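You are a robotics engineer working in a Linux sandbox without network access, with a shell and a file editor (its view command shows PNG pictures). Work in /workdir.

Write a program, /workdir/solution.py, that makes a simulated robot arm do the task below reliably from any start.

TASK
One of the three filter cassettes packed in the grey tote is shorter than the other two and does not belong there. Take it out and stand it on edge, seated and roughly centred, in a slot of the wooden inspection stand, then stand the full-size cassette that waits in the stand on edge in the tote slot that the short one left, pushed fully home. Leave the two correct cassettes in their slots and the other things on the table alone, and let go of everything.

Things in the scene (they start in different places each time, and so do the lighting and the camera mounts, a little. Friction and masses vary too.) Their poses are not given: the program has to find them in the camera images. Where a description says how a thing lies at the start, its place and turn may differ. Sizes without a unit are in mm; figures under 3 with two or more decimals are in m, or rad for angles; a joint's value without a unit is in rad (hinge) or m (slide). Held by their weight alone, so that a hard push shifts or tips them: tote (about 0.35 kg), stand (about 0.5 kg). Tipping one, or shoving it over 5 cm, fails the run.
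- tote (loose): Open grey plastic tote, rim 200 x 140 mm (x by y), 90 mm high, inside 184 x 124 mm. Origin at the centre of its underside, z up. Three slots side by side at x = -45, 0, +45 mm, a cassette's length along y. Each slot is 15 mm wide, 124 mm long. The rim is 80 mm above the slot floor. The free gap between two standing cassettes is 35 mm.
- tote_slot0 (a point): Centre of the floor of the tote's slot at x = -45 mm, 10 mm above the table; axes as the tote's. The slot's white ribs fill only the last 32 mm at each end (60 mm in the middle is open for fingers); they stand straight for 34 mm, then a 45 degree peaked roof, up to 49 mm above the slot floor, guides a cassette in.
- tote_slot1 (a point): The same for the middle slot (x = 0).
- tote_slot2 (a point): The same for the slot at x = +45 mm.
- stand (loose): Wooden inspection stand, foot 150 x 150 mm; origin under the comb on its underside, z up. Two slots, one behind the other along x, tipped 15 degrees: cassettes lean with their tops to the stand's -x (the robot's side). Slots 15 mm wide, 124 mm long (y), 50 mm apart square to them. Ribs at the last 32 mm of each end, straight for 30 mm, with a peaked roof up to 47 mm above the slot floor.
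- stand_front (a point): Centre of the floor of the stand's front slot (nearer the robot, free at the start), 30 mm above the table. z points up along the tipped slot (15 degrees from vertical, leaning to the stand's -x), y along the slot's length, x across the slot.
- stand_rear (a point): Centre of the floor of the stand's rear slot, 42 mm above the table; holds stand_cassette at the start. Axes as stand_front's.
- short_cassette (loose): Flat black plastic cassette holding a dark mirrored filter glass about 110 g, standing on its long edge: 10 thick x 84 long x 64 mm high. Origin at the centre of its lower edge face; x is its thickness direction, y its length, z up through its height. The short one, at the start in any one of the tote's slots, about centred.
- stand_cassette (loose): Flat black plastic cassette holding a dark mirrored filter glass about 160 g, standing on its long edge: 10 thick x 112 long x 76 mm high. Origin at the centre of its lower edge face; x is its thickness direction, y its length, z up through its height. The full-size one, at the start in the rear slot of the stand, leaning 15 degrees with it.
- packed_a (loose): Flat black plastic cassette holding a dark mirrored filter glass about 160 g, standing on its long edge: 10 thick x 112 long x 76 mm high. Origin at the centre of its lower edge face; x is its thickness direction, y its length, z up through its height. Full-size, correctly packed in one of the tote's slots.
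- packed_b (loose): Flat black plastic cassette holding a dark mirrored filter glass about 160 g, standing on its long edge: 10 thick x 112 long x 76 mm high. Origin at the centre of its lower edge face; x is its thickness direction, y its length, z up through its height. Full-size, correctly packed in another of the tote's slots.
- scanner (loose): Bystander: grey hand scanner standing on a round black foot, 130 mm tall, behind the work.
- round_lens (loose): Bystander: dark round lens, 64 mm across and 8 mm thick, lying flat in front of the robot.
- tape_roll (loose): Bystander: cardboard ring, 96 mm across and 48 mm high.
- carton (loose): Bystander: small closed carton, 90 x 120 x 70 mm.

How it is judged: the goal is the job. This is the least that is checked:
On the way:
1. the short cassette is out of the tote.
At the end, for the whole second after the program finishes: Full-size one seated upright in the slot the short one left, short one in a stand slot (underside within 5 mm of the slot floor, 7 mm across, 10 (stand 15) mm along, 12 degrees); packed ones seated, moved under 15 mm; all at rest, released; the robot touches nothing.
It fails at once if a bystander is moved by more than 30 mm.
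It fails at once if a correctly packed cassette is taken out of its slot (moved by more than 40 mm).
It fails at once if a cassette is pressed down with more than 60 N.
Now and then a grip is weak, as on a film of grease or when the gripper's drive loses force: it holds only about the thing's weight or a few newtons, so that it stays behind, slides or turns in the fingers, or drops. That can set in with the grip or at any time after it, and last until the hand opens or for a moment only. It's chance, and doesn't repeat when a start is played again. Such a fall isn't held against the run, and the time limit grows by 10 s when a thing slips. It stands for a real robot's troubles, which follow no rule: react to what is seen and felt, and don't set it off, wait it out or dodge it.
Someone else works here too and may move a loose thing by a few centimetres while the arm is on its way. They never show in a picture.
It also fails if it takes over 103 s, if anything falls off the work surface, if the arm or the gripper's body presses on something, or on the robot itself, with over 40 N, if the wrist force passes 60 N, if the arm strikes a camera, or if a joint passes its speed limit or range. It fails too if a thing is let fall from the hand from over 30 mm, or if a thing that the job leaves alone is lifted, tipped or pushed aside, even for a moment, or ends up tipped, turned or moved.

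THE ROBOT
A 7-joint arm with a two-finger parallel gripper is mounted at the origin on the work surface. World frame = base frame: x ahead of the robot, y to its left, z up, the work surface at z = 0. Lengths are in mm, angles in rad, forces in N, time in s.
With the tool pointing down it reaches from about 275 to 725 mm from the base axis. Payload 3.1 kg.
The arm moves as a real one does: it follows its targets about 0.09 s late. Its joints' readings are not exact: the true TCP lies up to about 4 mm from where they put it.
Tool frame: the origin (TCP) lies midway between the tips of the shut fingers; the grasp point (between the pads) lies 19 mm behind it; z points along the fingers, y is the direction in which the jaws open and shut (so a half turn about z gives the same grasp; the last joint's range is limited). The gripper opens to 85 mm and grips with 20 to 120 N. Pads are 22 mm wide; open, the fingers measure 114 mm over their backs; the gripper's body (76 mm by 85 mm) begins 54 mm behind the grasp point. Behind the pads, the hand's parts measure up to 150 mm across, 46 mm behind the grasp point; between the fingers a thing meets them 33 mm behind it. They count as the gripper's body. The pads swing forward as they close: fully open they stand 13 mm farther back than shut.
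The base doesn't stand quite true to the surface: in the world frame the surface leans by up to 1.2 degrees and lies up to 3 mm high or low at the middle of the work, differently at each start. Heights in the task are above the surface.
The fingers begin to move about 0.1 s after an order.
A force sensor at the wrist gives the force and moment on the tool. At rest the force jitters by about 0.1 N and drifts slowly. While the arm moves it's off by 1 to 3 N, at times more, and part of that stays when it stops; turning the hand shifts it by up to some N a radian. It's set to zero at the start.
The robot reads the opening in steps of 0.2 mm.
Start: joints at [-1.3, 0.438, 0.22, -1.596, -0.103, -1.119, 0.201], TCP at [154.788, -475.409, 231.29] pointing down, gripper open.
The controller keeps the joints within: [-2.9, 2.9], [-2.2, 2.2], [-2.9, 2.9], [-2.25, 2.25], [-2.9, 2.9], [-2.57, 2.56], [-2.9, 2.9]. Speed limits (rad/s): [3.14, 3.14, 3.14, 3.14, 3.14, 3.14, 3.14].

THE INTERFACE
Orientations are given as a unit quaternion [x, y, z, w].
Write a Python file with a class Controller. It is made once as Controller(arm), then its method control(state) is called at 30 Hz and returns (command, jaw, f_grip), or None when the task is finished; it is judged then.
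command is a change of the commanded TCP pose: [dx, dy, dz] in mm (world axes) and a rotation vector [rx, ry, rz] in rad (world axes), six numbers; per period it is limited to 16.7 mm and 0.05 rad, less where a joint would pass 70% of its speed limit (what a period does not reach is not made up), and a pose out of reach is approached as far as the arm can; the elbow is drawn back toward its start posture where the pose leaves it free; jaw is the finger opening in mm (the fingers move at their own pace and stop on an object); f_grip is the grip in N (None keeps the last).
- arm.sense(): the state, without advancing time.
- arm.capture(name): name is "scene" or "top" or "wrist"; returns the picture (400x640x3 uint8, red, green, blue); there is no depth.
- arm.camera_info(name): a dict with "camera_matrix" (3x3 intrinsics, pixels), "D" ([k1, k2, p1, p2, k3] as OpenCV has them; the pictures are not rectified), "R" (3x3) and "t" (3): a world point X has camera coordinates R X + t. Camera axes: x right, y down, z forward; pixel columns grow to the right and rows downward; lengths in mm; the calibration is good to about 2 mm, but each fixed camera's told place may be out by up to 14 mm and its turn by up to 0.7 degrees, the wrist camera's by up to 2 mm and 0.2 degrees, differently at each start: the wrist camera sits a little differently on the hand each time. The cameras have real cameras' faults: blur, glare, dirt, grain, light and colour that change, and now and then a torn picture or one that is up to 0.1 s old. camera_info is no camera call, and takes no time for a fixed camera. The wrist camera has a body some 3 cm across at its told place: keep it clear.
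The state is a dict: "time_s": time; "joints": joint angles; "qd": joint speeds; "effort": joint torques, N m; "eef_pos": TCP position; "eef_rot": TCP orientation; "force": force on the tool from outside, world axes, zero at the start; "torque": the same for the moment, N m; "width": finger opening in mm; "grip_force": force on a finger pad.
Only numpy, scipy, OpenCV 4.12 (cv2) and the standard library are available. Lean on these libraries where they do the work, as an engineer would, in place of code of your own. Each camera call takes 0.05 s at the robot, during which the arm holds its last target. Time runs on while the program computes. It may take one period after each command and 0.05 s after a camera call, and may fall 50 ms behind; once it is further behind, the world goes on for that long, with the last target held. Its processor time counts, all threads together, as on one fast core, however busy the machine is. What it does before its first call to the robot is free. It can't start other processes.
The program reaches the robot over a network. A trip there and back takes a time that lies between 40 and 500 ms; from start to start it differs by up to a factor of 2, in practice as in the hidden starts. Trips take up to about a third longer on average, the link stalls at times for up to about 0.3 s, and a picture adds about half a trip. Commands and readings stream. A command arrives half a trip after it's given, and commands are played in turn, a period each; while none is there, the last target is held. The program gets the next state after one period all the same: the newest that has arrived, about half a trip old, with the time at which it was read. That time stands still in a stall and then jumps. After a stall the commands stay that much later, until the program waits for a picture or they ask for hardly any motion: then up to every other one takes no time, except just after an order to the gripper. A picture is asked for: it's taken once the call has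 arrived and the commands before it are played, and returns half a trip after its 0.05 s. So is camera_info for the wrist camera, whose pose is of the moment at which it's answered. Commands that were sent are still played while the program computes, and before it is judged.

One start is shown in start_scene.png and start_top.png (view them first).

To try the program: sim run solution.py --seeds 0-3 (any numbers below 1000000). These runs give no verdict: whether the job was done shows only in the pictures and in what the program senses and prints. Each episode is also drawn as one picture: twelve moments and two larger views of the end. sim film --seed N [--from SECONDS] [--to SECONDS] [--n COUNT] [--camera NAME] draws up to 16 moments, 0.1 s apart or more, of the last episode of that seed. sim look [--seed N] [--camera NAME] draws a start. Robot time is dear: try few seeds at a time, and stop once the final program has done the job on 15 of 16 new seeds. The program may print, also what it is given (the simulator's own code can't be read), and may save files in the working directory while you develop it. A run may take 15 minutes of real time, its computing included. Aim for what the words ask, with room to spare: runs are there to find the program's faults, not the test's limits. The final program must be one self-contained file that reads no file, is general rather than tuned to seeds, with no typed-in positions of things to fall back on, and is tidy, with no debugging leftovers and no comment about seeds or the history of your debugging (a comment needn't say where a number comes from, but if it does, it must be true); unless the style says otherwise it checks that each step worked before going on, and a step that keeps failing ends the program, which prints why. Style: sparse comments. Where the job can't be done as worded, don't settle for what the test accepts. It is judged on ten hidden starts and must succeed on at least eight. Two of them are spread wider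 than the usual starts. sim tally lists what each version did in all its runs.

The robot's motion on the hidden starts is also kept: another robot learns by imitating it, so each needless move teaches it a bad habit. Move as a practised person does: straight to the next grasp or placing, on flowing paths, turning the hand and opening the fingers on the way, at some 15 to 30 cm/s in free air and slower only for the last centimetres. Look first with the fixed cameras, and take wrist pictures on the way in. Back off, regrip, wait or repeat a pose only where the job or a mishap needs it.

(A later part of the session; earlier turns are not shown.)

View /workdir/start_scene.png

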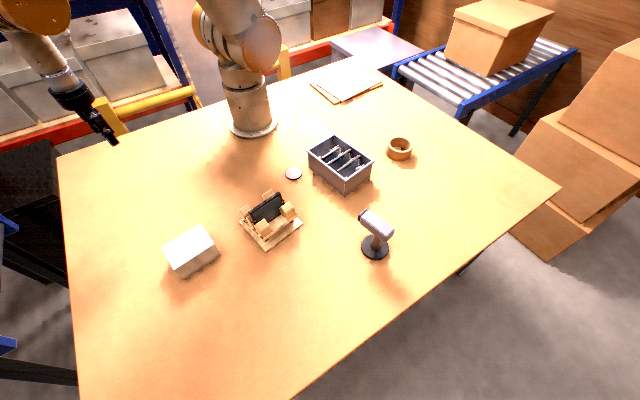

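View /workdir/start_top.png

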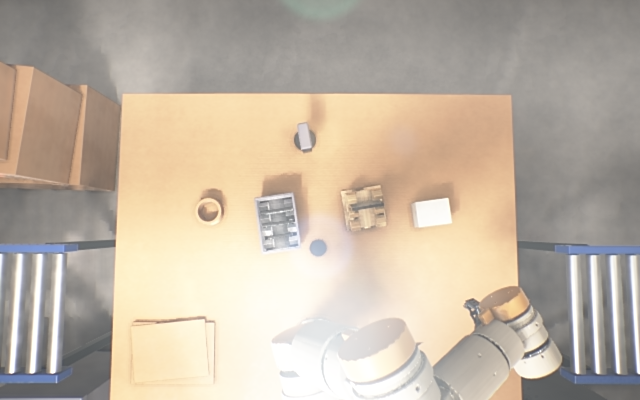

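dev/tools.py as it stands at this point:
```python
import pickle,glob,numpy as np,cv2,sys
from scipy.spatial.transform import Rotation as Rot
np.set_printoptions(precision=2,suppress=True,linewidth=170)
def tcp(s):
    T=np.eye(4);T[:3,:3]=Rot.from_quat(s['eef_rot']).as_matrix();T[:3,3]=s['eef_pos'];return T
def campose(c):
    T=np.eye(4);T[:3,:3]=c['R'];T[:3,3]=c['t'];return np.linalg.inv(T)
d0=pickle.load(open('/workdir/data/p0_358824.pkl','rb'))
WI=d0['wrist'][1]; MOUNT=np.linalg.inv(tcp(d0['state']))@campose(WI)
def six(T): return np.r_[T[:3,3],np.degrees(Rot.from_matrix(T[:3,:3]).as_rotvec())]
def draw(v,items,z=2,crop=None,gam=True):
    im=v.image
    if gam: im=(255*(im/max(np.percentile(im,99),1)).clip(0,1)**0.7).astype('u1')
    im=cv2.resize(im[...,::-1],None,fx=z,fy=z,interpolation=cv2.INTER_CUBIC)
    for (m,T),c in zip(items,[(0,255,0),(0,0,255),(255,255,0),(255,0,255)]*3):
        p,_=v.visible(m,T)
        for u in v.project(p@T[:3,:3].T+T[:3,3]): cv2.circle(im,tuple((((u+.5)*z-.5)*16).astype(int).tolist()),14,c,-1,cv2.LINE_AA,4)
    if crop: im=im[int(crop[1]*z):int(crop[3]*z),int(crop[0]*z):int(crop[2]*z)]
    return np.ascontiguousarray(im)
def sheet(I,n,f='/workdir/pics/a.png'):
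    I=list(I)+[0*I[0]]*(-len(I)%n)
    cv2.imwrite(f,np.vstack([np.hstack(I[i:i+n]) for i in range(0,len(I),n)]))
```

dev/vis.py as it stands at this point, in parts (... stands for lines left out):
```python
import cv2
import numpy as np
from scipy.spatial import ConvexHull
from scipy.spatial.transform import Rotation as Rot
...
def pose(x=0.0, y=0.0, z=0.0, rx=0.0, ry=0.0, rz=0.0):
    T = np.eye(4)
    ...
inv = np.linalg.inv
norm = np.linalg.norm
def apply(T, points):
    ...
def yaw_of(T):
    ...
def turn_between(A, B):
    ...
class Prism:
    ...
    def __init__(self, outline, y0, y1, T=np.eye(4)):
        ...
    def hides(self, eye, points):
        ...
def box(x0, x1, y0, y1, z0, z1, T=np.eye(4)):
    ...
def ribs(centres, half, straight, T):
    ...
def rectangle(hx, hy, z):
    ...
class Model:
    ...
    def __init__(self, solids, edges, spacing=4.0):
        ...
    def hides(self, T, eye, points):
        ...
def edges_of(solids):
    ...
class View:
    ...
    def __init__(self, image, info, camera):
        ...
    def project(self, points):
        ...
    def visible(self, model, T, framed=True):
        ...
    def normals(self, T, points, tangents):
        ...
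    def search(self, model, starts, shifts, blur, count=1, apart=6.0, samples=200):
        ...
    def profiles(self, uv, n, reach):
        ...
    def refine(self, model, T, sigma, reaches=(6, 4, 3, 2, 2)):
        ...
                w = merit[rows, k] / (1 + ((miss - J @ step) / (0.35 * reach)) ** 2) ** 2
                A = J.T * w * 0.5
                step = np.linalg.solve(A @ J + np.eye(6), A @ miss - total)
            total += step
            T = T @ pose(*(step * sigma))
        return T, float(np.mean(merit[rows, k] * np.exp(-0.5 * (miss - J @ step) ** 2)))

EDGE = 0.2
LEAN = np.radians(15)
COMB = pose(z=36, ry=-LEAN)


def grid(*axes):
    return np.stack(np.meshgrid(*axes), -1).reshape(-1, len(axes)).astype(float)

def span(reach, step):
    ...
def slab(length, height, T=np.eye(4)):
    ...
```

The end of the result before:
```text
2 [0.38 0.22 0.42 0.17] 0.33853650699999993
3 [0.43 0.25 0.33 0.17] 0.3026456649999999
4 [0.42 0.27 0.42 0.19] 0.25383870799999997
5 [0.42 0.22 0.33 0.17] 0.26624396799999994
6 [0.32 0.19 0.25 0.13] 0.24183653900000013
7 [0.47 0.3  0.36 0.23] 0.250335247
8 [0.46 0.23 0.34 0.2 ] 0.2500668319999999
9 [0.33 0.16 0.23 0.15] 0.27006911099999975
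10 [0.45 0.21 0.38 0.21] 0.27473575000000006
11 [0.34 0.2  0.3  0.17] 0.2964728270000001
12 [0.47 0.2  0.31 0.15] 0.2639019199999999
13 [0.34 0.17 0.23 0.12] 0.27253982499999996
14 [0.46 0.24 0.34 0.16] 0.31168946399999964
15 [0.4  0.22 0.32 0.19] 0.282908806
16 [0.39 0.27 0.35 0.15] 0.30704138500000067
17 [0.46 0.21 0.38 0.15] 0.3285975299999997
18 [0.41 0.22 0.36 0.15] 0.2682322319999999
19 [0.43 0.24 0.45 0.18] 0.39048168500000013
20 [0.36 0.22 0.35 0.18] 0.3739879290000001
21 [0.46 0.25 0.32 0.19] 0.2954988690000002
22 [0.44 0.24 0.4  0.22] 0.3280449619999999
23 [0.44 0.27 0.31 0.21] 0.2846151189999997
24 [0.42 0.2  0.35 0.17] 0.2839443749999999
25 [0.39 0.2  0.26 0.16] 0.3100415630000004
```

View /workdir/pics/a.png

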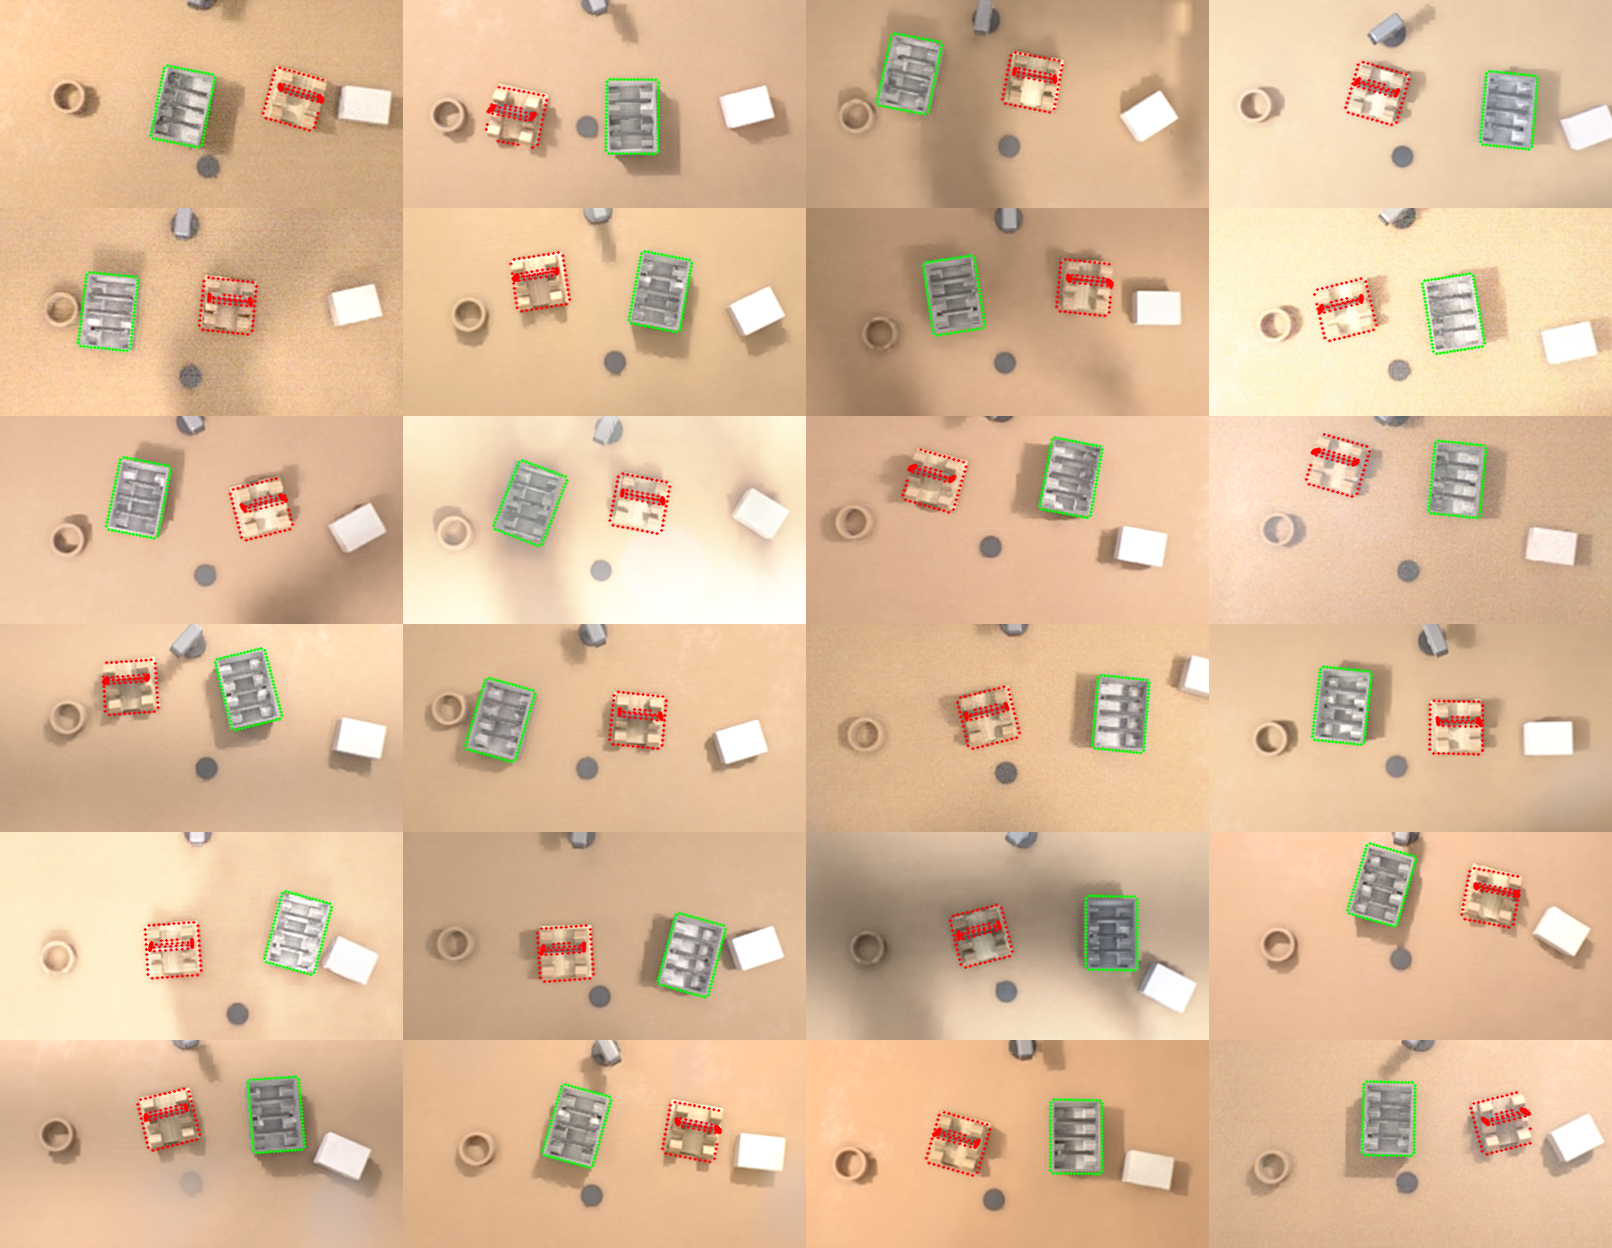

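```bash
cd /workdir; python3 - <<'E'
s=open('dev/vis.py').read()
s=s[:s.index("\nEDGE = 0.2")]
open('dev/part1.py','w').write(s)
E
cat > dev/part2.py <<'E'

EDGE = 0.2

def grid(*axes):
    return np.stack(np.meshgrid(*axes), -1).reshape(-1, len(axes)).astype(float)


def span(reach, step):
    return np.arange(-reach, reach + step / 2, step)


# ---------------------------------------------------------------- things

class Fixture:
    def __init__(self, name, solids, edges, slots, clear):
        self.name, self.slots, self.clear = name, slots, clear
        self.edges = edges
        self.model = Model(solids, edges)
        self.T = None

    def slot(self, i):
        return self.T @ self.slots[i]

    def loaded(self, filled, stress):
        """A coarse model with full-size cassettes in the given slots."""
        slabs = [box(-5, 5, -56, 56, 0, 76, self.slots[i]) for i in filled]
        return Model(self.model.solids + slabs, self.edges + edges_of(slabs) * stress, 6)


def make_tote():
    comb = ribs((-67.5, -22.5, 22.5, 67.5), 15, 34, pose(z=10))
    walls = [b for k in (-1, 1) for b in (box(-100, 100, 62 * k, 70 * k, 0, 90),
                                          box(92 * k, 100 * k, -70, 70, 0, 90))]
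    edges = rectangle(99.5, 69.5, 90) * 2 + rectangle(92, 62, 90) + edges_of(comb)
    return Fixture("tote", comb + walls, edges, [pose(x, 0, 10) for x in (-45, 0, 45)], 80)


def make_stand():
    comb = pose(z=36, ry=-np.radians(15))
    solids = ribs((-50, 0, 50), 17.5, 30, comb)
    solids += [box(-65, 85, -75, 75, 0, 10), box(-67.5, 67.5, -66, 66, -8, 0, comb)]
    return Fixture("stand", solids, edges_of(solids), [comb @ pose(x) for x in (-25, 25)], 76)


class Cassette:
    def __init__(self, name, length, height, bite):
        self.name, self.length, self.height, self.bite = name, length, height, bite
        body = box(-5, 5, -length / 2, length / 2, 0, height)
        top = rectangle(4.8, length / 2 - 0.2, height)
        self.model = Model([body], body.edges + top + top[1::2] * 5, 3)
        self.T = None


def hand_model(width):
    """The pads' outlines as the wrist camera sees them, and the hand's bulk."""
    tip = np.sqrt(57.15 ** 2 - (width / 2 - 5.4) ** 2) - 56.9
    solids, edges = [box(-40, 20, -90, 90, -140, -62)], []
    for k in (-1, 1):
        y = k * width / 2
        solids += [box(-12, 12, y - k, y + 14 * k, tip - 38, tip + 1),
                   box(-16, 16, y - k, y + 40 * k, tip - 70, tip - 38)]
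        c = np.array([(10.2, y + 7 * k, tip), (10.2, y, tip), (-10.2, y, tip), (-10.2, y, tip - 18)])
        edges += [(c[0], c[1])] * 3 + [(c[1], c[2]), (c[2], c[3])]
    return Model([], edges, 1.5), Model(solids, edges)


# ---------------------------------------------------------------- motion

DT = 1 / 30
FAST, NEAR, SLOW = 280.0, 130.0, 60.0
ACCEL = 700.0
LEVER = 280.0
OPEN = 27.0
GRIP = 30.0


def trajectory(start, legs):
    """Poses, one per period, through legs of (pose, speed, corner radius at the leg's end)."""
    knots = np.array([np.r_[T[:3, 3], LEVER * turn_between(start, T)] for T in [start] + [leg[0] for leg in legs]])
    lengths = norm(np.diff(knots, axis=0), axis=1) + 1e-9
    path, limit = [knots[:1]], [[0.0]]
    u = np.linspace(0, 1, 41)[1:, None]
    for i, (_, speed, radius) in enumerate(legs):
        corner = knots[i + 1]
        r = 0 if i + 1 == len(legs) else min(radius, 0.95 * norm(corner - path[-1][-1]), 0.6 * lengths[i + 1])
        a = corner + (knots[i] - corner) * r / lengths[i]
        path.append(path[-1][-1] * (1 - u) + a * u)
        limit.append(np.full(len(u), speed))
        if r > 0:
            b = corner + (knots[i + 2] - corner) * r / lengths[i + 1]
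            path.append(a * (1 - u) ** 2 + 2 * corner * u * (1 - u) + b * u ** 2)
            bend = norm(b - a) ** 2 / (2 * norm(a + b - 2 * corner) + 1e-9)
            limit.append(np.full(len(u), min(max(speed, legs[i + 1][1]), np.sqrt(1.5 * ACCEL * bend) + 10)))
    path, v = np.vstack(path), np.concatenate(limit)
    ds = norm(np.diff(path, axis=0), axis=1) + 1e-9
    v[-1] = 0
    for i in range(len(ds)):
        v[i + 1] = min(v[i + 1], np.sqrt(v[i] ** 2 + 2 * ACCEL * ds[i]))
    for i in reversed(range(len(ds))):
        v[i] = min(v[i], np.sqrt(v[i + 1] ** 2 + 2 * ACCEL * ds[i]))
    t = np.r_[0, np.cumsum(2 * ds / (v[1:] + v[:-1]))]
    ticks = np.arange(-3 * DT, t[-1] + 5 * DT, DT)
    smooth = np.array([np.convolve(np.interp(ticks, t, c), np.ones(5) / 5, "valid") for c in path.T]).T
    turned = pose(*-start[:3, 3]) @ start
    return [pose(*q[:3], *q[3:] / LEVER) @ turned for q in smooth]


def tcp_of(state):
    return pose(*state["eef_pos"], *Rot.from_quat(state["eef_rot"]).as_rotvec())


def raised(T, z):
    return pose(z=max(0.0, z - T[2, 3])) @ T


class Failure(Exception):
    pass


class Controller:
    def __init__(self, arm):
        self.arm = arm
        self.tote, self.stand = make_tote(), make_stand()
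        self.short = Cassette("short cassette", 84, 64, 25)
        self.full = Cassette("full-size cassette", 112, 76, 32)
        self.jaw, self.grip = 85.0, GRIP
        self.steps = self.job()

    def control(self, state):
        self.state = state
        try:
            return next(self.steps), self.jaw, self.grip
        except StopIteration:
            print("Done.")
        except Failure as why:
            print("Giving up:", why)

    def move(self, *legs, until=None):
        for T in trajectory(self.target, legs):
            if until and until():
                return False
            step = np.r_[T[:3, 3] - self.target[:3, 3], turn_between(self.target, T)]
            self.target = T
            yield step
        return True

    def hold(self, seconds, until=None):
        for _ in range(round(seconds / DT)):
            if until and until():
                return True
            yield np.zeros(6)
        return False

    def grasp_pose(self, cassette):
        return pose(z=cassette.height - cassette.bite, rz=self.side * np.pi / 2) @ pose(rx=np.pi)

    def fixed_view(self, name):
        info = self.arm.camera_info(name)
        return View(self.arm.capture(name), info, camera_of(info))

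    def wrist_view(self):
        yield from self.hold(0.27)
        image = self.arm.capture("wrist")
        self.state = self.arm.sense()
        self.target = tcp_of(self.state)
        view = View(image, self.lens, self.target @ self.mount)
        view.blockers.append((hand_model(self.state["width"])[1], self.target))
        return view

    def calibrate(self):
        self.lens = self.arm.camera_info("wrist")
        self.mount = inv(tcp_of(self.arm.sense())) @ camera_of(self.lens)
        view = View(self.arm.capture("wrist"), self.lens, self.mount)
        pads = hand_model(self.state["width"])[0]
        start = view.search(pads, [pose()], grid(span(3, 0.5), span(3, 0.5), [0]), 0.7)[0][0]
        seen, score = view.refine(pads, start, (2, 2, 1, 1e-4, 1e-4, 1e-4), (3, 2, 2))
        print('pads', seen[:3, 3].round(2), score)
        if score > 0.4 and norm(seen[:3, 3]) < 4:
            self.mount = inv(seen) @ self.mount

    def survey(self):
        for name in ("top", "scene", "top"):
            view = self.fixed_view(name)
            places = grid(np.arange(280, 780, 5), span(520, 5), [0])
            uv = view.project(places + (0, 0, 50)).astype(int).clip(0, np.subtract(view.size, 1))
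            busy = cv2.blur(norm(view.grain, axis=2), (31, 31))[uv[:, 1], uv[:, 0]]
            middle = places.mean(0)
            places = places[busy > np.percentile(busy, 85)]
            starts = [pose(*middle, rz=a) for a in np.radians(span(45, 5))]
            for fixture, model in ((self.tote, self.tote.loaded((0, 1, 2), 1)), (self.stand, self.stand.loaded((1,), 3))):
                (fixture.T, best), (_, rival) = view.search(model, starts, places - middle, 0.6, 2, 70, 160)
                print(name, fixture.name, fixture.T[:2, 3], np.degrees(yaw_of(fixture.T)).round(), best, rival)
                if best < 1.2 * rival:
                    break
                places = places[norm(places - fixture.T[:3, 3], axis=1) > 140]
            else:
                return
        raise Failure("the fixed cameras do not show the tote and the stand")

    def locate(self, view, fixture):
        coarse = fixture.loaded((0, 1, 2), 0) if fixture is self.tote else fixture.loaded((1,), 1)
        starts = [fixture.T @ pose(rz=a) for a in np.radians(span(15, 2.5))]
        found = view.search(coarse, starts, grid(span(60, 3), span(60, 3), [0]), 2.0, 4, 8, 160)
        fine = fixture.loaded((0, 1, 2) if fixture is self.tote else (1,), 0)
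        fits = [view.refine(fine, T, (5, 5, 6, 0.012, 0.012, 0.05)) for T, _ in found]
        T, score = max(fits, key=lambda f: f[1])
        T, score = view.refine(fine, T, (5, 5, 6, 0.005, 0.005, 0.05), (2, 2))
        print(round(self.state['time_s'],1), fixture.name, (inv(fixture.T) @ T)[:3, 3].round(1), T[:3, 3].round(1), np.degrees(turn_between(pose(), T)).round(1), np.round([f[1] for f in found + fits], 2))
        fixture.T = T
        view.blockers.append((fixture.model, T))
        return score

    def in_slot(self, view, cassette, slot):
        starts = [slot @ pose(ry=lean, rz=a) for lean in (-0.07, 0, 0.07) for a in (-0.025, 0, 0.025)]
        shifts = grid(span(3, 1), span(68 - cassette.length / 2, 1), [0]) @ slot[:3, :3].T
        T, _ = view.search(cassette.model, starts, shifts, 0.8)[0]
        return view.refine(cassette.model, T, (2, 3, 0.5, 0.005, 0.03, 0.03), (3, 2, 2))

    def in_hand(self, view, cassette):
        grasp = self.grasp_pose(cassette)
        starts = [self.target @ pose(z=-12, ry=a) @ pose(z=12) @ inv(grasp) for a in np.radians(span(30, 3))]
        shifts = grid(span(8, 1), [0], np.arange(-6, cassette.bite, 1.5)) @ self.target[:3, :3].T
        found = view.search(cassette.model, starts, shifts, 1.2, 3, 3, 120)
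        fits = [view.refine(cassette.model, T, (0.2, 3, 3, 0.05, 0.003, 0.003), (4, 3, 2, 2))
                for T in [self.target @ inv(grasp)] + [f[0] for f in found]]
        for T, s in fits:
            d = grasp @ inv(self.target) @ T
            print('   in hand', d[:3, 3].round(1), np.degrees(turn_between(pose(), d)).round(1), round(s, 2))
        return fits[0]

    def pick(self, cassette, fixture, index):
        slot = fixture.slot(index)
        local = apply(inv(slot) @ cassette.T, (0, 0, cassette.height - 12))
        print('  pick', local.round(1))
        at = slot @ pose(np.clip(local[0], -1, 1), local[1]) @ self.grasp_pose(cassette)
        yield from self.move((at @ pose(z=-cassette.bite - 25), FAST, 18), (at @ pose(z=-cassette.bite), NEAR, 0), (at, SLOW, 0))
        self.jaw = 0.0
        yield from self.hold(2, lambda: self.state["grip_force"] > 8 and self.state["width"] < 13)
        print('  grip', self.state['width'], self.state['grip_force'], self.state['force'].round(1))

    def carry(self, cassette, source, fixture, index):
        grasp = self.grasp_pose(cassette)
        out = self.target @ pose(z=-source.clear - 50)
        over = fixture.slot(index) @ pose(z=fixture.clear + 15) @ grasp
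        height = 135 + cassette.height - cassette.bite
        yield from self.move((self.target @ pose(z=-35), NEAR, 0), (raised(out, height), FAST, 45),
                             (raised(over @ pose(z=-25), height), FAST, 30), (over, NEAR, 0))

    def place(self, cassette, fixture, index):
        view = yield from self.wrist_view()
        held, _ = self.in_hand(view, cassette)
        view.blockers.append((cassette.model, held))
        self.locate(view, fixture)
        at = fixture.slot(index) @ self.grasp_pose(cassette)
        yield from self.move((at @ pose(z=-fixture.clear - 5), NEAR, 5), (at @ pose(z=-50), NEAR, 0), (at @ pose(z=-4), SLOW, 0),
                             (at @ pose(z=3), 4, 0))
        yield from self.hold(1)
        self.jaw = OPEN
        yield from self.hold(2, lambda: self.state["width"] > 16)

    def job(self):
        tote, stand, short, full = self.tote, self.stand, self.short, self.full
        self.calibrate()
        self.survey()
        self.target = tcp_of(self.arm.sense())
        twist = [np.arctan2(f.T[1, 3], f.T[0, 3]) - yaw_of(f.T) for f in (tote, stand)]
        self.side = -1 if max(twist) < 0.95 else 1
        self.jaw = OPEN
        over = tote.slot(1) @ pose(0, -15 * self.side, 100) @ self.grasp_pose(short)
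        yield from self.move((pose(z=40) @ over, FAST, 60), (over, FAST, 0))
        view = yield from self.wrist_view()
        self.locate(view, tote)
        fits = [[self.in_slot(view, c, tote.slot(i)) for c in (short, full)] for i in range(3)]
        print(np.round([[f[1] for f in g] for g in fits], 2).tolist())
        k = int(np.argmax([a[1] - b[1] for a, b in fits]))
        short.T = fits[k][0][0]
        yield from self.pick(short, tote, k)
        yield from self.carry(short, tote, stand, 0)
        yield from self.place(short, stand, 0)
        over = stand.slot(1) @ pose(z=full.bite + 28) @ self.grasp_pose(full)
        yield from self.move((self.target @ pose(z=-70), NEAR, 25), (over, FAST, 0))
        view = yield from self.wrist_view()
        view.blockers.append((short.model, stand.slot(0)))
        self.locate(view, stand)
        T, s = self.in_slot(view, short, stand.slot(0))
        print('short', (inv(stand.slot(0)) @ T)[:3, 3].round(1), s)
        full.T, s = self.in_slot(view, full, stand.slot(1))
        print('full', s)
        yield from self.pick(full, stand, 1)
        yield from self.carry(full, stand, tote, k)
        yield from self.place(full, tote, k)
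        yield from self.move((self.target @ pose(z=-35), NEAR, 0), (self.target @ pose(z=-100), FAST, 0))
        view = yield from self.wrist_view()
        self.locate(view, tote)
        T, s = self.in_slot(view, full, tote.slot(k))
        print('full', (inv(tote.slot(k)) @ T)[:3, 3].round(1), s)


def camera_of(info):
    T = np.eye(4)
    T[:3, :3], T[:3, 3] = info["R"], info["t"]
    return inv(T)
E
cat > dev/logger.py <<'E'


import pickle as _pk
class _Arm:
    def __init__(s, arm): s.a=arm; s.pics=[]; s.info={}; s.tick=0
    def sense(s): return s.a.sense()
    def camera_info(s,n):
        s.info[n]=s.a.camera_info(n); return s.info[n]
    def capture(s,n):
        im=s.a.capture(n); s.pics.append((n,im,s.a.sense(),s.tick,{k:getattr(s.c,k).T for k in('tote','stand','short','full')})); return im
_C=Controller
class Controller(_C):
    def __init__(s,arm):
        _C.__init__(s,_Arm(arm)); s._log=[]; s.arm.c=s; s._n=0; s._k=0; s._f=None
    def control(s,st):
        if s._f is None:
            tag='%d'%(abs(s.arm.camera_info('top')['t'][0])*1e4); s.arm.camera_info('scene'); print('TAG',tag); s._f=open('data/r_%s.pkl'%tag,'wb')
        r=None
        try:
            r=_C.control(s,st)
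        finally:
            s.arm.tick+=1
            _pk.dump(('s',st,getattr(s,'target',None),s.jaw),s._f)
            while s._k<len(s.arm.pics):
                _pk.dump(('p',s.arm.pics[s._k],s.arm.info,getattr(s,'mount',None),getattr(s,'side',None)),s._f); s._k+=1
            s._f.flush()
        return r
E
cat >> dev/tools.py <<'E'
def load(tag):
    f=open('/workdir/data/r_%s.pkl'%tag,'rb');S=[];P=[]
    while True:
        try: r=pickle.load(f)
        except EOFError: break
        (S if r[0]=='s' else P).append(r[1:])
    return S,P
E
cat dev/part1.py dev/part2.py dev/logger.py > dev/try.py; sim run dev/try.py --seeds 1-2
```

```text
seed 1: ran (35.41 s, 1.07 s of it while the program computed)
  peaks (forces smoothed over 0.04 s; joint_speed as a share of its limit): {'wrist_N': 25.98, 'joint_speed': 0.28}
  printed:
    TAG 358824
    pads [-2.01 -2.07 -0.8 ] 0.8493799169061441
    top tote [605. -90.] 15.0 0.42973366379737854 0.21491770446300507
    top stand [620. 280.] -5.0 0.2923380136489868 0.19628188014030457
    6.5 tote [  5.7 -15.7  -4.2] [ 614.6 -103.7   -4.2] [ 0.7  0.8 15.1] [0.33 0.21 0.18 0.18 0.7  0.36 0.31 0.48]
    [[0.77, 0.83], [0.67, 0.75], [0.61, 0.78]]
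      pick [ -1.9 -11.7  52. ]
      grip 9.62 34.953559041023254 [-1.5 -0.6  2.1]
       in hand [-0.1 -0.2  3.1] [-0.2 -0.1 -0. ] 0.71
       in hand [ 0.  -0.3  5.3] [ 0.2 -0.   0. ] 0.74
       in hand [-0.  -0.2  4.2] [ 0.  -0.1 -0. ] 0.74
       in hand [-0.1 -0.2  3.1] [-0.2 -0.1 -0. ] 0.71
    12.9 stand [  9.9 -18.1  -2.1] [628.2 261.1  -2.1] [-0.8 -0.5 -3.7] [0.26 0.24 0.2  0.18 0.47 0.38 0.29 0.32]
    20.4 stand [ 0.5  3.6 -3.8] [629.  264.6  -5.9] [-0.1  0.5 -3.6] [0.31 0.25 0.2  0.2  0.64 0.44 0.34 0.32]
    short [ 2.8 -4.8 -0. ] 0.28505727576918205
    full 0.8265496422095971
      pick [-1.7  3.8 64. ]
      grip 9.62 33.34132969379425 [-0.5 -0.2 -1. ]
       in hand [-0.   0.2 -0.8] [-0.1  0.   0. ] 0.82
       in hand [-0.1  0.2 -1.2] [-0.2  0.   0. ] 0.83
       in hand [-0.1  0.9 -1.6] [ 1.2 -0.  -0. ] 0.72
       in hand [-0.   0.2 -0.4] [-0.1  0.   0. ] 0.82
    26.6 tote [-0.3 -1.5  0.6] [ 614.8 -105.3   -3.7] [ 0.1  0.8 15.2] [0.43 0.28 0.23 0.21 0.71 0.5  0.47 0.53]
    33.7 tote [-0.   0.2 -0.1] [ 614.7 -105.1   -3.7] [ 0.   0.8 15.1] [0.49 0.27 0.22 0.21 0.72 0.51 0.48 0.46]
    full [ 0.7  0.1 -0.3] 0.802801408439738
    Done.
seed 2: ran (35.35 s, 0.9 s of it while the program computed)
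  peaks (forces smoothed over 0.04 s; joint_speed as a share of its limit): {'wrist_N': 54.71, 'joint_speed': 0.31}
  printed:
    TAG 17361
    pads [-2.56 -0.49 -0.49] 0.8791664467532537
    top tote [510.  60.] -15.0 0.38018426299095154 0.22676436603069305
    top stand [ 530. -250.] -15.0 0.33657756447792053 0.20551307499408722
    6.9 tote [-12.4   0.2  -2.4] [498.1  63.4  -2.4] [  0.3   0.5 -14.5] [0.44 0.27 0.24 0.23 0.71 0.48 0.43 0.43]
    [[0.74, 0.73], [0.68, 0.68], [0.69, 0.72]]
      pick [ 0.1 -0.4 52.1]
      grip 9.435 32.079763412475586 [ 1.2 -0.  -0.7]
       in hand [-0.   0.4 -0.9] [-0.1  0.  -0. ] 0.81
       in hand [-0.   1.8  0.2] [3. 0. 0.] 0.81
       in hand [-0.1  2.  -0.8] [ 3. -0.  0.] 0.81
       in hand [-0.1  1.5 -2.7] [ 2.2 -0.1  0. ] 0.79
    13.0 stand [-9.7 -3.4 -3.5] [ 519.8 -250.8   -3.5] [  0.4   0.1 -16.7] [0.24 0.2  0.17 0.17 0.48 0.37 0.37 0.36]
    20.5 stand [ 1.7  0.7 -3.9] [ 521.6 -250.6   -7.5] [  0.1   0.1 -16.4] [0.33 0.21 0.21 0.19 0.58 0.33 0.45 0.41]
    short [-2.7 -2.8  0. ] 0.6424208011397236
    full 0.7701583597491837
      pick [-2.1 -0.9 64.1]
      grip 9.62 32.733110189437866 [-0.3 -0.8 -1.4]
       in hand [-0.   2.9  0.1] [ 2.1  0.  -0. ] 0.62
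       in hand [-0.   3.1  0.2] [ 2.3  0.  -0. ] 0.62
       in hand [0.  3.1 1.2] [2.4 0.1 0. ] 0.61
       in hand [-0.1  9.4  8.6] [18.3 -0.  -0. ] 0.49
    26.2 tote [-0.3 -1.9 -0. ] [497.4  61.7  -2.4] [  0.4   0.4 -14.5] [0.43 0.25 0.23 0.23 0.72 0.45 0.53 0.47]
    33.6 tote [ 0.2  0.2 -0.1] [497.6  61.8  -2.5] [  0.4   0.2 -14.6] [0.51 0.24 0.23 0.22 0.74 0.5  0.44 0.42]
    full [-1.1 -0.3  0.4] 0.7107466175453913
    Done.
seed 1 drawn, picture: /workdir/pics/film_6_1.png
seed 2 drawn, picture: /workdir/pics/film_6_2.png
2 run
```

```bash
cd /workdir; cat > dev/show.py <<'E'
from tools import *
I=[]
for t in sys.argv[1:]:
    S,P=load(t); I+=[p[0][1][...,::-1] for p in P[2:]]
sheet(I,3)
E
python3 dev/show.py 358824 17361
cat > dev/force.py <<'E'
from tools import *
S,P=load(sys.argv[1]); a,b=map(float,sys.argv[2:4]); k=int(sys.argv[4]) if len(sys.argv)>4 else 3
for i,(s,T,j) in enumerate(S):
    if a<s['time_s']<b and i%k==0: print(i,round(s['time_s'],2),s['eef_pos'].round(1),T[:3,3].round(1),s['force'].round(1),s['torque'].round(2),round(s['width'],1),round(s['grip_force']))
E
python3 dev/force.py 17361 13.5 18.5;  python3 dev/force.py 17361 28 31.5
```

View /workdir/pics/a.png

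```text
270 13.6 [ 474.6 -234.3  154.8] [ 475.1 -238.2  110.4] [-0.6 -0.7 -0.9] [0.08 0.3  0.02] 9.4 32
273 13.68 [ 474.6 -234.3  154.8] [ 476.6 -238.6  104.4] [-0.5 -0.6 -0.9] [0.09 0.3  0.02] 9.4 32
276 13.76 [ 474.4 -234.6  154.8] [ 478.1 -239.    98.6] [-0.4 -0.6 -1.2] [0.09 0.31 0.02] 9.4 32
279 13.86 [ 473.8 -236.1  154.4] [ 479.6 -239.4   92.8] [ 0.2 -0.6 -0.8] [0.11 0.28 0.03] 9.4 32
282 14.05 [ 467.3 -238.4  139.3] [ 481.1 -239.8   87. ] [-0.9 -0.3 -0.5] [ 0.09  0.36 -0.  ] 9.4 32
285 14.15 [ 469.7 -238.   126.3] [ 482.5 -240.2   81.2] [ 0.5 -0.8 -0.5] [0.06 0.28 0.01] 9.4 32
288 14.26 [ 471.7 -237.   112.6] [ 484.  -240.6   75.4] [-0.4 -0.3 -1.8] [0.1  0.31 0.02] 9.4 32
291 14.36 [ 471.6 -236.5  107. ] [ 485.4 -241.    70.1] [-1.1 -0.2 -2.2] [0.13 0.4  0.02] 9.4 32
294 14.46 [ 474.3 -238.   106.9] [ 486.1 -241.2   67.5] [ 0.1 -0.5 -0.2] [0.04 0.21 0.01] 9.4 32
297 14.56 [ 475.1 -238.2  100.9] [ 486.2 -241.2   67. ] [-0.8  0.1 -0.9] [0.08 0.31 0.01] 9.4 32
300 14.67 [ 477.4 -238.8   94.2] [ 486.3 -241.2   66.6] [-0.2 -0.  -0.6] [0.08 0.29 0.02] 9.4 32
303 14.77 [ 479.3 -239.5   88.5] [ 486.4 -241.3   66.2] [-2.8  1.  10.8] [-0.12 -0.06  0.15] 9.4 34
306 14.87 [ 481.7 -240.3   83.2] [ 486.5 -241.3   65.8] [ 1.7 -0.8 -0.3] [-0.05 -0.14  0.09] 9.4 32
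309 14.94 [ 482.9 -240.4   78.9] [ 486.6 -241.3   65.4] [ 1.1 -1.3  0.1] [-0.07 -0.16  0.08] 9.4 32
312 15.04 [ 484.3 -240.9   73.1] [ 486.7 -241.3   65. ] [ 1.5 -1.1  0.6] [-0.12 -0.3   0.11] 9.4 32
315 15.12 [ 485.2 -241.    69.6] [ 486.8 -241.4   64.6] [ 2.3 -1.2  0.7] [-0.21 -0.55  0.16] 9.4 32
318 15.22 [ 485.7 -241.3   67.3] [ 486.9 -241.4   64.3] [ 3.  -1.1  0.7] [-0.2  -0.62  0.17] 9.4 32
321 15.32 [ 485.8 -241.4   67. ] [ 487.  -241.4   63.9] [ 3.  -0.5  0.6] [-0.02 -0.56  0.2 ] 9.4 32
324 15.44 [ 485.8 -241.7   66.9] [ 487.1 -241.4   63.5] [ 3.  -0.4  0.9] [-0.03 -0.5   0.18] 9.4 32
327 15.54 [ 485.8 -241.9   66.5] [ 487.2 -241.5   63.1] [ 2.5 -0.9  1.3] [-0.16 -0.51  0.16] 9.4 32
330 15.64 [ 485.9 -242.    66. ] [ 487.3 -241.5   62.7] [ 2.8 -1.3  1.6] [-0.26 -0.57  0.15] 9.4 32
333 15.74 [ 486.  -241.9   65.6] [ 487.4 -241.5   62.3] [ 3.1 -1.6  1.6] [-0.31 -0.63  0.16] 9.4 32
336 15.83 [ 486.2 -241.8   65.2] [ 487.5 -241.6   61.9] [ 3.3 -1.5  1.7] [-0.37 -0.7   0.17] 9.4 32
339 15.83 [ 486.2 -241.8   65.2] [ 487.6 -241.6   61.6] [ 3.3 -1.5  1.7] [-0.37 -0.7   0.17] 9.4 32
342 15.93 [ 486.3 -241.7   64.7] [ 487.7 -241.6   61.2] [ 3.5 -1.4  2.1] [-0.38 -0.77  0.17] 9.4 32
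345 16.03 [ 486.4 -241.7   64.3] [ 487.7 -241.6   60.9] [ 3.7 -1.8  2.4] [-0.4  -0.82  0.18] 9.4 32
348 16.15 [ 485.9 -241.4   63.5] [ 487.8 -241.6   60.9] [ 3.2 -1.3  1.4] [-0.24 -0.67  0.18] 9.4 32
351 16.25 [ 486.  -241.4   63.1] [ 487.8 -241.6   60.9] [ 3.2 -1.3  1.3] [-0.21 -0.58  0.15] 9.4 32
354 16.47 [ 486.2 -241.5   62.3] [ 487.8 -241.6   60.9] [ 3.  -1.4  1. ] [-0.2  -0.51  0.14] 9.4 32
357 16.56 [ 486.3 -241.6   62. ] [ 487.8 -241.6   60.9] [ 2.9 -1.2  1.1] [-0.2  -0.47  0.14] 9.4 32
360 16.64 [ 486.4 -241.6   61.7] [ 487.8 -241.6   60.9] [ 2.7 -1.2  0.9] [-0.19 -0.46  0.13] 9.4 32
363 16.74 [ 486.5 -241.6   61.3] [ 487.8 -241.6   60.9] [ 2.5 -1.4  0.9] [-0.19 -0.42  0.14] 9.4 32
366 16.79 [ 486.5 -241.7   61.1] [ 487.8 -241.6   60.9] [ 2.5 -1.5  0.6] [-0.18 -0.41  0.13] 9.4 32
369 16.97 [ 486.6 -241.7   60.7] [ 487.8 -241.6   60.9] [ 2.3 -1.6  0.7] [-0.17 -0.36  0.13] 9.4 32
372 17.07 [ 486.6 -241.7   60.7] [ 487.8 -241.6   60.9] [ 2.1 -1.3  0.2] [-0.16 -0.33  0.12] 9.4 32
375 17.17 [ 486.6 -241.7   60.7] [ 487.8 -241.6   60.9] [ 1.9 -1.6 -0. ] [-0.18 -0.3   0.12] 9.4 32
378 17.27 [ 486.7 -241.7   60.7] [ 487.8 -241.6   60.9] [ 1.9 -1.7 -1. ] [-0.15 -0.25  0.1 ] 9.4 32
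381 17.32 [ 486.7 -241.7   60.7] [ 487.8 -241.6   60.9] [ 1.7 -1.6 -1.1] [-0.13 -0.21  0.1 ] 9.4 32
384 17.42 [ 486.7 -241.7   60.8] [ 487.8 -241.6   60.9] [ 1.4 -1.4 -1. ] [-0.09 -0.15  0.09] 9.4 32
387 17.53 [ 486.7 -241.7   60.8] [ 487.8 -241.6   60.9] [ 1.1 -0.9 -0.4] [-0.01 -0.1   0.09] 9.4 32
390 17.63 [ 486.7 -241.7   60.6] [ 487.8 -241.6   60.9] [ 1.1 -1.2 -0.1] [-0.07 -0.11  0.09] 9.4 32
393 17.73 [ 486.7 -241.7   60.6] [ 487.8 -241.6   60.9] [ 1.  -1.1 -0.4] [-0.04 -0.05  0.07] 9.4 32
396 17.81 [ 486.7 -241.7   60.6] [ 487.8 -241.6   60.9] [ 0.9 -1.1 -0.7] [-0.04 -0.03  0.08] 9.4 32
399 17.91 [ 486.7 -241.7   60.6] [ 487.8 -241.6   60.9] [ 0.7 -1.1 -0.9] [-0.02  0.02  0.06] 9.4 32
402 18.02 [ 486.7 -241.7   60.6] [ 487.8 -241.6   60.9] [-0.7 -0.9  0.2] [0.08 0.26 0.03] 11.8 0
405 18.12 [ 486.6 -241.8   60.7] [ 487.5 -241.5   62. ] [-0.4 -0.7  0.3] [0.06 0.25 0.02] 26.1 0
408 18.22 [ 486.8 -241.8   60.8] [ 486.  -241.2   67.6] [-0.3 -0.5  0.5] [0.06 0.24 0.01] 27.0 0
411 18.35 [ 487.  -241.8   60.9] [ 483.2 -240.4   78.5] [-0.3 -0.5  0.4] [0.06 0.25 0.01] 27.0 0
414 18.45 [ 487.  -241.8   60.9] [ 480.  -239.5   91.1] [-0.4 -0.4  0.4] [0.06 0.25 0.01] 27.0 0
639 28.06 [454.4  72.3  80.6] [454.1  72.6  54.2] [-0.7 -0.9 -2.2] [-0.02  0.02  0.  ] 9.6 33
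642 28.19 [454.   72.3  72.1] [454.1  72.6  53.8] [-0.6 -0.6 -1.6] [-0.    0.    0.01] 9.6 33
645 28.29 [454.1  72.4  66.1] [454.1  72.6  53.4] [-0.3 -0.8 -1.8] [-0.01  0.    0.01] 9.6 33
648 28.42 [453.9  72.5  58.9] [454.1  72.6  53. ] [-0.4 -0.5 -2. ] [-0.   -0.01  0.02] 9.6 33
651 28.52 [453.4  72.4  55.2] [454.1  72.6  52.6] [-0.1 -0.7 -2.5] [-0.01  0.02  0.01] 9.6 33
654 28.62 [453.7  72.3  54.7] [454.1  72.6  52.2] [-0.1 -0.6 -1.9] [-0. -0.  0.] 9.6 33
657 28.72 [454.   72.2  54.8] [454.1  72.6  51.8] [ 0.1 -1.  -1.9] [-0.    0.01  0.01] 9.6 33
660 28.8 [454.1  72.1  54.6] [454.1  72.6  51.4] [ 0.2 -0.8 -1.3] [0.   0.   0.01] 9.6 33
663 28.88 [453.9  72.   54. ] [454.1  72.6  51. ] [-0.1 -0.4 -1.6] [-0.    0.03  0.01] 9.6 33
666 28.98 [453.7  71.8  53.5] [454.1  72.6  50.6] [-0.2 -0.3 -1.6] [-0.    0.02  0.01] 9.6 33
669 29.04 [453.7  71.8  53.2] [454.1  72.6  50.2] [-0.3 -0.7 -1.7] [-0.02  0.01  0.01] 9.6 33
672 29.14 [453.4  71.9  52.7] [454.1  72.6  49.8] [-0.4 -0.8 -1.7] [0.   0.01 0.  ] 9.6 33
675 29.24 [453.2  72.   52.2] [454.1  72.6  49.4] [-0.6 -1.  -1.4] [0.   0.01 0.02] 9.6 33
678 29.43 [453.   72.1  51.5] [454.1  72.6  49.1] [-1.   0.5  3.1] [ 0.04  0.12 -0.01] 9.6 33
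681 29.53 [453.1  72.2  51.4] [454.1  72.6  48.9] [-1.9  1.   8.2] [-0.    0.44 -0.05] 9.6 34
684 29.63 [453.3  72.2  51.3] [454.1  72.6  48.9] [-3.2  1.9 13.8] [ 0.03  0.78 -0.09] 9.6 35
687 29.73 [453.4  72.3  51.3] [454.1  72.6  48.9] [-4.6  2.8 20.9] [ 0.16  1.18 -0.08] 9.6 36
690 29.78 [453.4  72.3  51.3] [454.1  72.6  48.9] [-5.3  3.1 24.2] [ 0.22  1.36 -0.07] 9.6 37
693 29.88 [453.4  72.2  51.2] [454.1  72.6  48.9] [-6.9  3.7 31.2] [ 0.38  1.77 -0.07] 9.6 38
696 29.98 [453.5  72.2  51.2] [454.1  72.6  48.9] [-8.5  4.2 38.2] [ 0.56  2.16 -0.07] 9.6 39
699 30.12 [453.5  72.2  51.2] [454.1  72.6  48.9] [-10.7   5.1  47.8] [ 0.78  2.71 -0.06] 9.6 40
702 30.23 [453.6  72.2  51.2] [454.1  72.6  48.9] [-11.7   5.8  52.8] [ 0.88  3.   -0.07] 9.6 41
705 30.34 [453.6  72.2  51.2] [454.1  72.6  48.9] [-11.9   5.6  53. ] [ 0.89  3.04 -0.05] 9.6 41
708 30.44 [453.6  72.2  51.1] [454.1  72.6  48.9] [-12.    5.5  52.8] [ 0.87  3.04 -0.06] 9.6 41
711 30.48 [453.6  72.2  51.2] [454.1  72.6  48.9] [-12.    5.5  52.9] [ 0.87  3.05 -0.06] 9.6 41
714 30.48 [453.6  72.2  51.2] [454.1  72.6  48.9] [-12.    5.5  52.9] [ 0.87  3.05 -0.06] 9.6 41
717 30.55 [453.6  72.2  51.2] [454.1  72.6  48.9] [-12.    5.6  52.8] [ 0.87  3.06 -0.07] 9.6 41
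720 30.63 [453.6  72.2  51.2] [454.1  72.6  48.9] [-12.3   5.5  52.9] [ 0.88  3.08 -0.06] 9.6 41
723 30.91 [453.6  72.2  51.2] [454.1  72.6  48.9] [-12.2   5.4  53.1] [ 0.87  3.11 -0.06] 9.6 41
726 31.04 [453.6  72.2  51.2] [454.1  72.6  48.9] [-12.4   5.5  53.2] [ 0.86  3.13 -0.05] 9.6 41
729 31.14 [453.6  72.2  51.1] [454.1  72.6  48.9] [-12.3   5.5  53.3] [ 0.87  3.13 -0.06] 9.6 41
732 31.2 [453.6  72.2  51.1] [454.1  72.6  48.9] [-12.3   5.3  53.2] [ 0.85  3.13 -0.05] 9.6 41
735 31.22 [453.6  72.2  51.1] [454.1  72.6  48.9] [-12.3   5.3  53.2] [ 0.83  3.12 -0.06] 9.6 41
738 31.32 [453.6  72.2  51.2] [454.1  72.6  48.9] [-11.8   6.1  52.5] [ 1.    3.04 -0.04] 9.6 41
741 31.42 [453.5  72.3  48.6] [454.1  72.6  49.1] [-1.6 -0.6 -0.8] [-0.02  0.09 -0.  ] 19.2 0
```

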